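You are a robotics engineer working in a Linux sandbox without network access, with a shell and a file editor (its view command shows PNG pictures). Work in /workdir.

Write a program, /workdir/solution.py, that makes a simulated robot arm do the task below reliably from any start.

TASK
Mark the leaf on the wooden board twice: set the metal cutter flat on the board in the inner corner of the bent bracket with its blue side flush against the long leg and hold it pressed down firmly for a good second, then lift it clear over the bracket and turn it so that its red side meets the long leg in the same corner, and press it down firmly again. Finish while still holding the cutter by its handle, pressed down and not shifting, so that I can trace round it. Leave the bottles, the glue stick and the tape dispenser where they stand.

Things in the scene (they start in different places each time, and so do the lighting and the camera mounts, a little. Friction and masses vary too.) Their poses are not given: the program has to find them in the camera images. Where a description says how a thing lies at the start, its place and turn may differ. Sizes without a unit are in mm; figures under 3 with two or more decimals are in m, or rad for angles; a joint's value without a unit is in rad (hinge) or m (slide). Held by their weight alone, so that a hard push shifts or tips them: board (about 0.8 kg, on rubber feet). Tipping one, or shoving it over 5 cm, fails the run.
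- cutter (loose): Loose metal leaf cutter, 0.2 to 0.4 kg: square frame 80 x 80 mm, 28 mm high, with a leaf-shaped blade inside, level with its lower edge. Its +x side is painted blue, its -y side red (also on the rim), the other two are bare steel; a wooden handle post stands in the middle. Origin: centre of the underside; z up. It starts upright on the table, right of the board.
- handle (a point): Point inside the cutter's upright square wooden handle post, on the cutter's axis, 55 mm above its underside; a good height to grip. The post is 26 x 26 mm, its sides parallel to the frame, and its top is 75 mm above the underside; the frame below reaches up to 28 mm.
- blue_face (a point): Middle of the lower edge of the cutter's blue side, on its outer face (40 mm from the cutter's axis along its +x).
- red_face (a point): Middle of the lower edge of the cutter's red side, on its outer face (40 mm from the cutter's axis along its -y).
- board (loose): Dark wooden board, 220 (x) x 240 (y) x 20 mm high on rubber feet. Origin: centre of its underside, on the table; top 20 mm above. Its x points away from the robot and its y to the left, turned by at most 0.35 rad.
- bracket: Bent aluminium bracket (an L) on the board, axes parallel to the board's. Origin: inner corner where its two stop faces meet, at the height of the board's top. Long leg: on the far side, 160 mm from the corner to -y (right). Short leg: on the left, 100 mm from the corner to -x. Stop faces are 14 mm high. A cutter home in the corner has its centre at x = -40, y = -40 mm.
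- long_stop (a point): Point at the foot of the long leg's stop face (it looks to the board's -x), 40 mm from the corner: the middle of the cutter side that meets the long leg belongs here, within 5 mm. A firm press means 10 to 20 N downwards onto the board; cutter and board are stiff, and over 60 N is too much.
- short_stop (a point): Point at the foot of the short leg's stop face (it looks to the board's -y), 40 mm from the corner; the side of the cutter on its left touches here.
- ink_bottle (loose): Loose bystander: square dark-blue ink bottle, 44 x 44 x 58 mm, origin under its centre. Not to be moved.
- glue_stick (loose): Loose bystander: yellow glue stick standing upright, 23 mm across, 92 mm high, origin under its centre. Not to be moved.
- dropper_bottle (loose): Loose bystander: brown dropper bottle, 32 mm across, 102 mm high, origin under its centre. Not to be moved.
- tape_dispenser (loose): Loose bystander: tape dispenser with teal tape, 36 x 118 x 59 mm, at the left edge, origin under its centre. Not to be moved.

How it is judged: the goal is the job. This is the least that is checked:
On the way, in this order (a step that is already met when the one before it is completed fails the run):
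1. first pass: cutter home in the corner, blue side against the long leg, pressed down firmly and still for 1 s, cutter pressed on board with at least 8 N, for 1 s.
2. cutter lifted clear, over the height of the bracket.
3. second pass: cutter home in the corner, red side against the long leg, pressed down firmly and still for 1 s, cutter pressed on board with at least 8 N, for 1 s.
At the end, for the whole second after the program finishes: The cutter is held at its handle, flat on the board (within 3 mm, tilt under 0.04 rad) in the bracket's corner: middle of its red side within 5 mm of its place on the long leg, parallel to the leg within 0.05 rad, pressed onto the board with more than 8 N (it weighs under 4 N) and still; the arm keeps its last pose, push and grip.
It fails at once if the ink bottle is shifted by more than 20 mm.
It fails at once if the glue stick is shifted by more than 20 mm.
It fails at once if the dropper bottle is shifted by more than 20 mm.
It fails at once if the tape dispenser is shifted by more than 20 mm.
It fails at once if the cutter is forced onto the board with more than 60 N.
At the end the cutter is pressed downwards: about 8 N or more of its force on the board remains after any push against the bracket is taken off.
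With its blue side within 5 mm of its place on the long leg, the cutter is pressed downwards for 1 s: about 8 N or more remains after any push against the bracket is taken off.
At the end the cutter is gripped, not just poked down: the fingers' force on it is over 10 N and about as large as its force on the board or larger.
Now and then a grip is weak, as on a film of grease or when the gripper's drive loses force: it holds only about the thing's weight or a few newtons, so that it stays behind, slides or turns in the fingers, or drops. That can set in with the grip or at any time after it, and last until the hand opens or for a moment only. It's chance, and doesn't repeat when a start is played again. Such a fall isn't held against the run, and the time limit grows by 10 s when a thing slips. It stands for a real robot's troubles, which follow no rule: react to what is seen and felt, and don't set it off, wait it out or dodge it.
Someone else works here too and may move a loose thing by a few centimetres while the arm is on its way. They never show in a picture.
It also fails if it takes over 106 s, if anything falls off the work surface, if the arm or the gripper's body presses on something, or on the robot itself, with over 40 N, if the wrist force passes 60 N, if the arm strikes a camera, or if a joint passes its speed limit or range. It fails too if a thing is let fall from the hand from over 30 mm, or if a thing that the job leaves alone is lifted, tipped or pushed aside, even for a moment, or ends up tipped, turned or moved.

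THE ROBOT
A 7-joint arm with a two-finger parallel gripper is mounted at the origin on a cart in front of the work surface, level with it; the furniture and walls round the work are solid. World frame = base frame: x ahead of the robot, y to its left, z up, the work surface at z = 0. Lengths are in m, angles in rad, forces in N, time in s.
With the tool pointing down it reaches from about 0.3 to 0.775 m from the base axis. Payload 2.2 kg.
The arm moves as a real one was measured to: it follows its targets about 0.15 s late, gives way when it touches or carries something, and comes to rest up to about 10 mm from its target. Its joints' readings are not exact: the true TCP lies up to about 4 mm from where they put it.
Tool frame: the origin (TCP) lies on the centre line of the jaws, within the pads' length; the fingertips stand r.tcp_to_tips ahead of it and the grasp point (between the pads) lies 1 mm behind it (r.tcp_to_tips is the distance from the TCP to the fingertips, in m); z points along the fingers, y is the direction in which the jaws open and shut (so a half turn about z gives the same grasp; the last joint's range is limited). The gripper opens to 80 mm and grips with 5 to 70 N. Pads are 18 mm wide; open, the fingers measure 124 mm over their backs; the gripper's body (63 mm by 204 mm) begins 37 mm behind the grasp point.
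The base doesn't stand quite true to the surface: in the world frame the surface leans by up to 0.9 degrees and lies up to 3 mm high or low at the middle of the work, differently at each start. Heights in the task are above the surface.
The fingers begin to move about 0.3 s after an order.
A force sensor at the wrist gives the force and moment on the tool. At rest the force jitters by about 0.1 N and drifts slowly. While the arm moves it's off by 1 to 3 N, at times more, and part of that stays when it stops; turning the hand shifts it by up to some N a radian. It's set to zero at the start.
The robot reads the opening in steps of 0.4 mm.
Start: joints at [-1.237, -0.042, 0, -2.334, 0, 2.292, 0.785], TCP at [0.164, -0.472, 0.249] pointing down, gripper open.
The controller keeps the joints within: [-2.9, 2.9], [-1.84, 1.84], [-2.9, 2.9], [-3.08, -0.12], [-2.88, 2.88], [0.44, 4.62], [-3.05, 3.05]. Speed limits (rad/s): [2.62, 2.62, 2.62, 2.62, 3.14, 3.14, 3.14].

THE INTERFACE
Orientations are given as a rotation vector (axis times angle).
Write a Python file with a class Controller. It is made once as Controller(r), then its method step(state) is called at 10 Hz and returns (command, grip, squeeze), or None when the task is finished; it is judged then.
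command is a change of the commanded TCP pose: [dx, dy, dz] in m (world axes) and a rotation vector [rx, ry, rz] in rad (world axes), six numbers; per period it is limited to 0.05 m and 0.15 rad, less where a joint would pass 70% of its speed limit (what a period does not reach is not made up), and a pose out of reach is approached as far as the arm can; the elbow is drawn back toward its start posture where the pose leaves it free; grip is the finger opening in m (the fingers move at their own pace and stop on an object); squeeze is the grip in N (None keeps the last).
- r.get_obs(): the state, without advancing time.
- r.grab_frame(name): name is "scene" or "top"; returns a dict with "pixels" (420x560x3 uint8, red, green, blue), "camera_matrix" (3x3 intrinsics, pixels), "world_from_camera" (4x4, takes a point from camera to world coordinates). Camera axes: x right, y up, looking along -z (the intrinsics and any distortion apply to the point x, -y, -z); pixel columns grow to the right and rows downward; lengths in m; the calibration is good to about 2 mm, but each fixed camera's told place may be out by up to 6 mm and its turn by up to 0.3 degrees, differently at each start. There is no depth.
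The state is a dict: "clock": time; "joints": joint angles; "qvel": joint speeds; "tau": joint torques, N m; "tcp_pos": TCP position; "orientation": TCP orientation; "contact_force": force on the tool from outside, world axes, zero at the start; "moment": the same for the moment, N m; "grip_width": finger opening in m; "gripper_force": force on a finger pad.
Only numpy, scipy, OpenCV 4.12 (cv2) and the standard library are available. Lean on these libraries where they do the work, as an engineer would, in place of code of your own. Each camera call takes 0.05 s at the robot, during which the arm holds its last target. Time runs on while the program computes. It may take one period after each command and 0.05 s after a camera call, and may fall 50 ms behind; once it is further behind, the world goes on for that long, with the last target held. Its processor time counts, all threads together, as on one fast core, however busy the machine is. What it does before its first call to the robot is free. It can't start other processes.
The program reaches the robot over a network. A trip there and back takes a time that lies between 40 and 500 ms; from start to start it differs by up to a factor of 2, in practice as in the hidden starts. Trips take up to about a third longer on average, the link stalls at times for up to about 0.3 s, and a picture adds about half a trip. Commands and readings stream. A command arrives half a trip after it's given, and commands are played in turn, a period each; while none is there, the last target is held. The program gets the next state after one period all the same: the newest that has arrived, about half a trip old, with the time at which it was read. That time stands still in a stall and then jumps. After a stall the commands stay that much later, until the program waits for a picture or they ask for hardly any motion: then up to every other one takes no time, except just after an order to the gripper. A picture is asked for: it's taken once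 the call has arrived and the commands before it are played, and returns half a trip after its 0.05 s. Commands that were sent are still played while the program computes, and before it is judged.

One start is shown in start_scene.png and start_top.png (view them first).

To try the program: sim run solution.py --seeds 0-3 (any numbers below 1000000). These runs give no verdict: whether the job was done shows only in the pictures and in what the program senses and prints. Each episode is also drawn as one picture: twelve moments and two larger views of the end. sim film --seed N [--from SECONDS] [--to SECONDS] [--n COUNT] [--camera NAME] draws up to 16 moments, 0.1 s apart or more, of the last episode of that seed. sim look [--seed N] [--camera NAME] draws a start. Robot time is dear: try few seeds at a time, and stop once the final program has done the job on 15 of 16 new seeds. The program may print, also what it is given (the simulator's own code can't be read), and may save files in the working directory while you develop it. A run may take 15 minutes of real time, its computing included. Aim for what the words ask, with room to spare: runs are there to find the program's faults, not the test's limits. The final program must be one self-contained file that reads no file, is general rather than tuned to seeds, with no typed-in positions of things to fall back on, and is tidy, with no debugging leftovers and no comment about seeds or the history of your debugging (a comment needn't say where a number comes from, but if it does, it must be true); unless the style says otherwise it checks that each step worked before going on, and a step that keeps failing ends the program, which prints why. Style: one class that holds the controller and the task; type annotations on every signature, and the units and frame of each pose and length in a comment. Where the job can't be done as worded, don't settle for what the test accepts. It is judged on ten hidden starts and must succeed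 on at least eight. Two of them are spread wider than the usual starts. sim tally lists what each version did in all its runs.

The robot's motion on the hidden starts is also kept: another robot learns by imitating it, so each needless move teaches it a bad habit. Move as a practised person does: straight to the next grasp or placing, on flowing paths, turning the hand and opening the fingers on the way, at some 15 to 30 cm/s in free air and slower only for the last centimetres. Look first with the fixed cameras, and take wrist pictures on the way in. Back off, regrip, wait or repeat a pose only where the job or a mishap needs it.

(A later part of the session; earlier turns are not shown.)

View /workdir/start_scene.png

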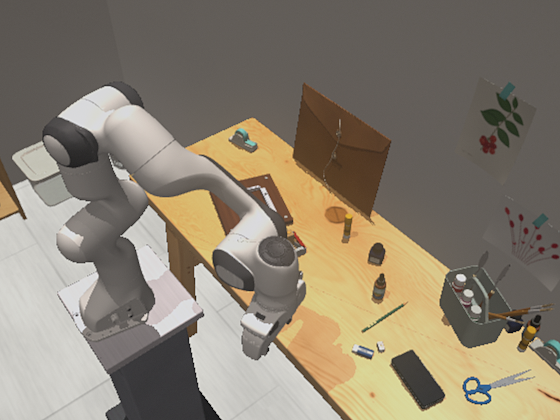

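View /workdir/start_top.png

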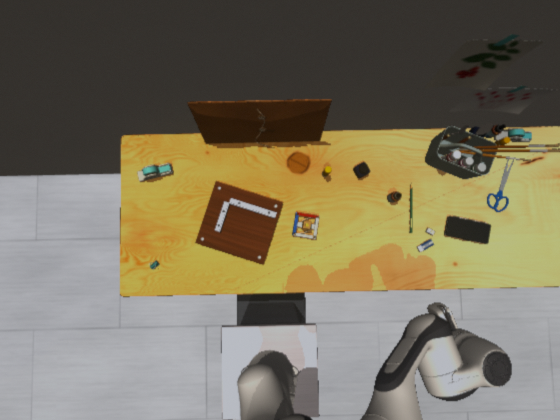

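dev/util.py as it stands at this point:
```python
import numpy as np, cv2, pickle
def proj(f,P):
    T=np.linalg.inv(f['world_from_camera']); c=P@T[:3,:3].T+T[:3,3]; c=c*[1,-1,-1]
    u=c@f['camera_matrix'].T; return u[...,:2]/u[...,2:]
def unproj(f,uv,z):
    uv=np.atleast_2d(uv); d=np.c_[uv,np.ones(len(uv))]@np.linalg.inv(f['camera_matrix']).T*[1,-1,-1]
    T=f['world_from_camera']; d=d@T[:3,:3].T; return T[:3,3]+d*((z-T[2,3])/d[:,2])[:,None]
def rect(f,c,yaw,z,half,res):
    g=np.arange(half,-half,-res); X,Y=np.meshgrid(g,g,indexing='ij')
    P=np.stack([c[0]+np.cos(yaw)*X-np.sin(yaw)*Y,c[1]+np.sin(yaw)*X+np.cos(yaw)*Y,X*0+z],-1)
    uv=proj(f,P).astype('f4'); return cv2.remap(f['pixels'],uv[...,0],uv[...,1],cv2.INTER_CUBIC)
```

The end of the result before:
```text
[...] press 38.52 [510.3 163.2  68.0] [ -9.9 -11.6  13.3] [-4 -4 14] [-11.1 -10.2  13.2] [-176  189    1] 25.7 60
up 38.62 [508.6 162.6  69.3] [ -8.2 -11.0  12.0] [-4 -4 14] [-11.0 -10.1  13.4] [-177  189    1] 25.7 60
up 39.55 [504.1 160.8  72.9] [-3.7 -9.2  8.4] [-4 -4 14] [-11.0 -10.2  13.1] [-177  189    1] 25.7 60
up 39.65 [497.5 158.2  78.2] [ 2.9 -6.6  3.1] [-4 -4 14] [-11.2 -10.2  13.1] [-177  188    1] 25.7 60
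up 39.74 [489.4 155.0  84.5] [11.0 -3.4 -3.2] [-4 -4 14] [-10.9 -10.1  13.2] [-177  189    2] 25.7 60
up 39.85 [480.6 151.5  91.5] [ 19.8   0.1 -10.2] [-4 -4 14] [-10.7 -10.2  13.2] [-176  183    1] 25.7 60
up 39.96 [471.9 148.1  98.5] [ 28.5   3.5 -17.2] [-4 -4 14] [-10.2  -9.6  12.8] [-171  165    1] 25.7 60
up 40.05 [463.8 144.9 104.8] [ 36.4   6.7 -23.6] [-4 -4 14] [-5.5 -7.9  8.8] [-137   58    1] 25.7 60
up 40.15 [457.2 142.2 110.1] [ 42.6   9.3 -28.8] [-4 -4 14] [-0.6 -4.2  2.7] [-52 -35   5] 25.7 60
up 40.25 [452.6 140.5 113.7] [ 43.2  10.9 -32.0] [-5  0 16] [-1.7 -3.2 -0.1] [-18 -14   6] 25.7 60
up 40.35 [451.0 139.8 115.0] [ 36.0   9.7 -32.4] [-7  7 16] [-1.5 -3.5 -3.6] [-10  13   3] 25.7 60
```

View /workdir/pics/film_15_0.png

```bash
cd /workdir; cat > dev/p.py <<'E'
from util import *
import glob
log,pics=pickle.load(open(glob.glob('data/probe_*')[0],'rb'))
o=[]
for tag,d,st in pics[1:]:
    r=[]
    for n in ('scene','top'):
        u,v=proj(d[n],st['tcp_pos']*[1,1,0]+[0,0,.05]).astype(int)
        r.append(cv2.resize(d[n]['pixels'][v-55:v+55,u-60:u+60,::-1],None,fx=4,fy=4,interpolation=cv2.INTER_CUBIC))
    o.append(np.vstack(r))
o.append(o[0]*0)
cv2.imwrite('v.png',np.vstack([np.hstack(o[:4]),np.hstack(o[4:8])]))
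E
python3 dev/p.py
```

View /workdir/v.png

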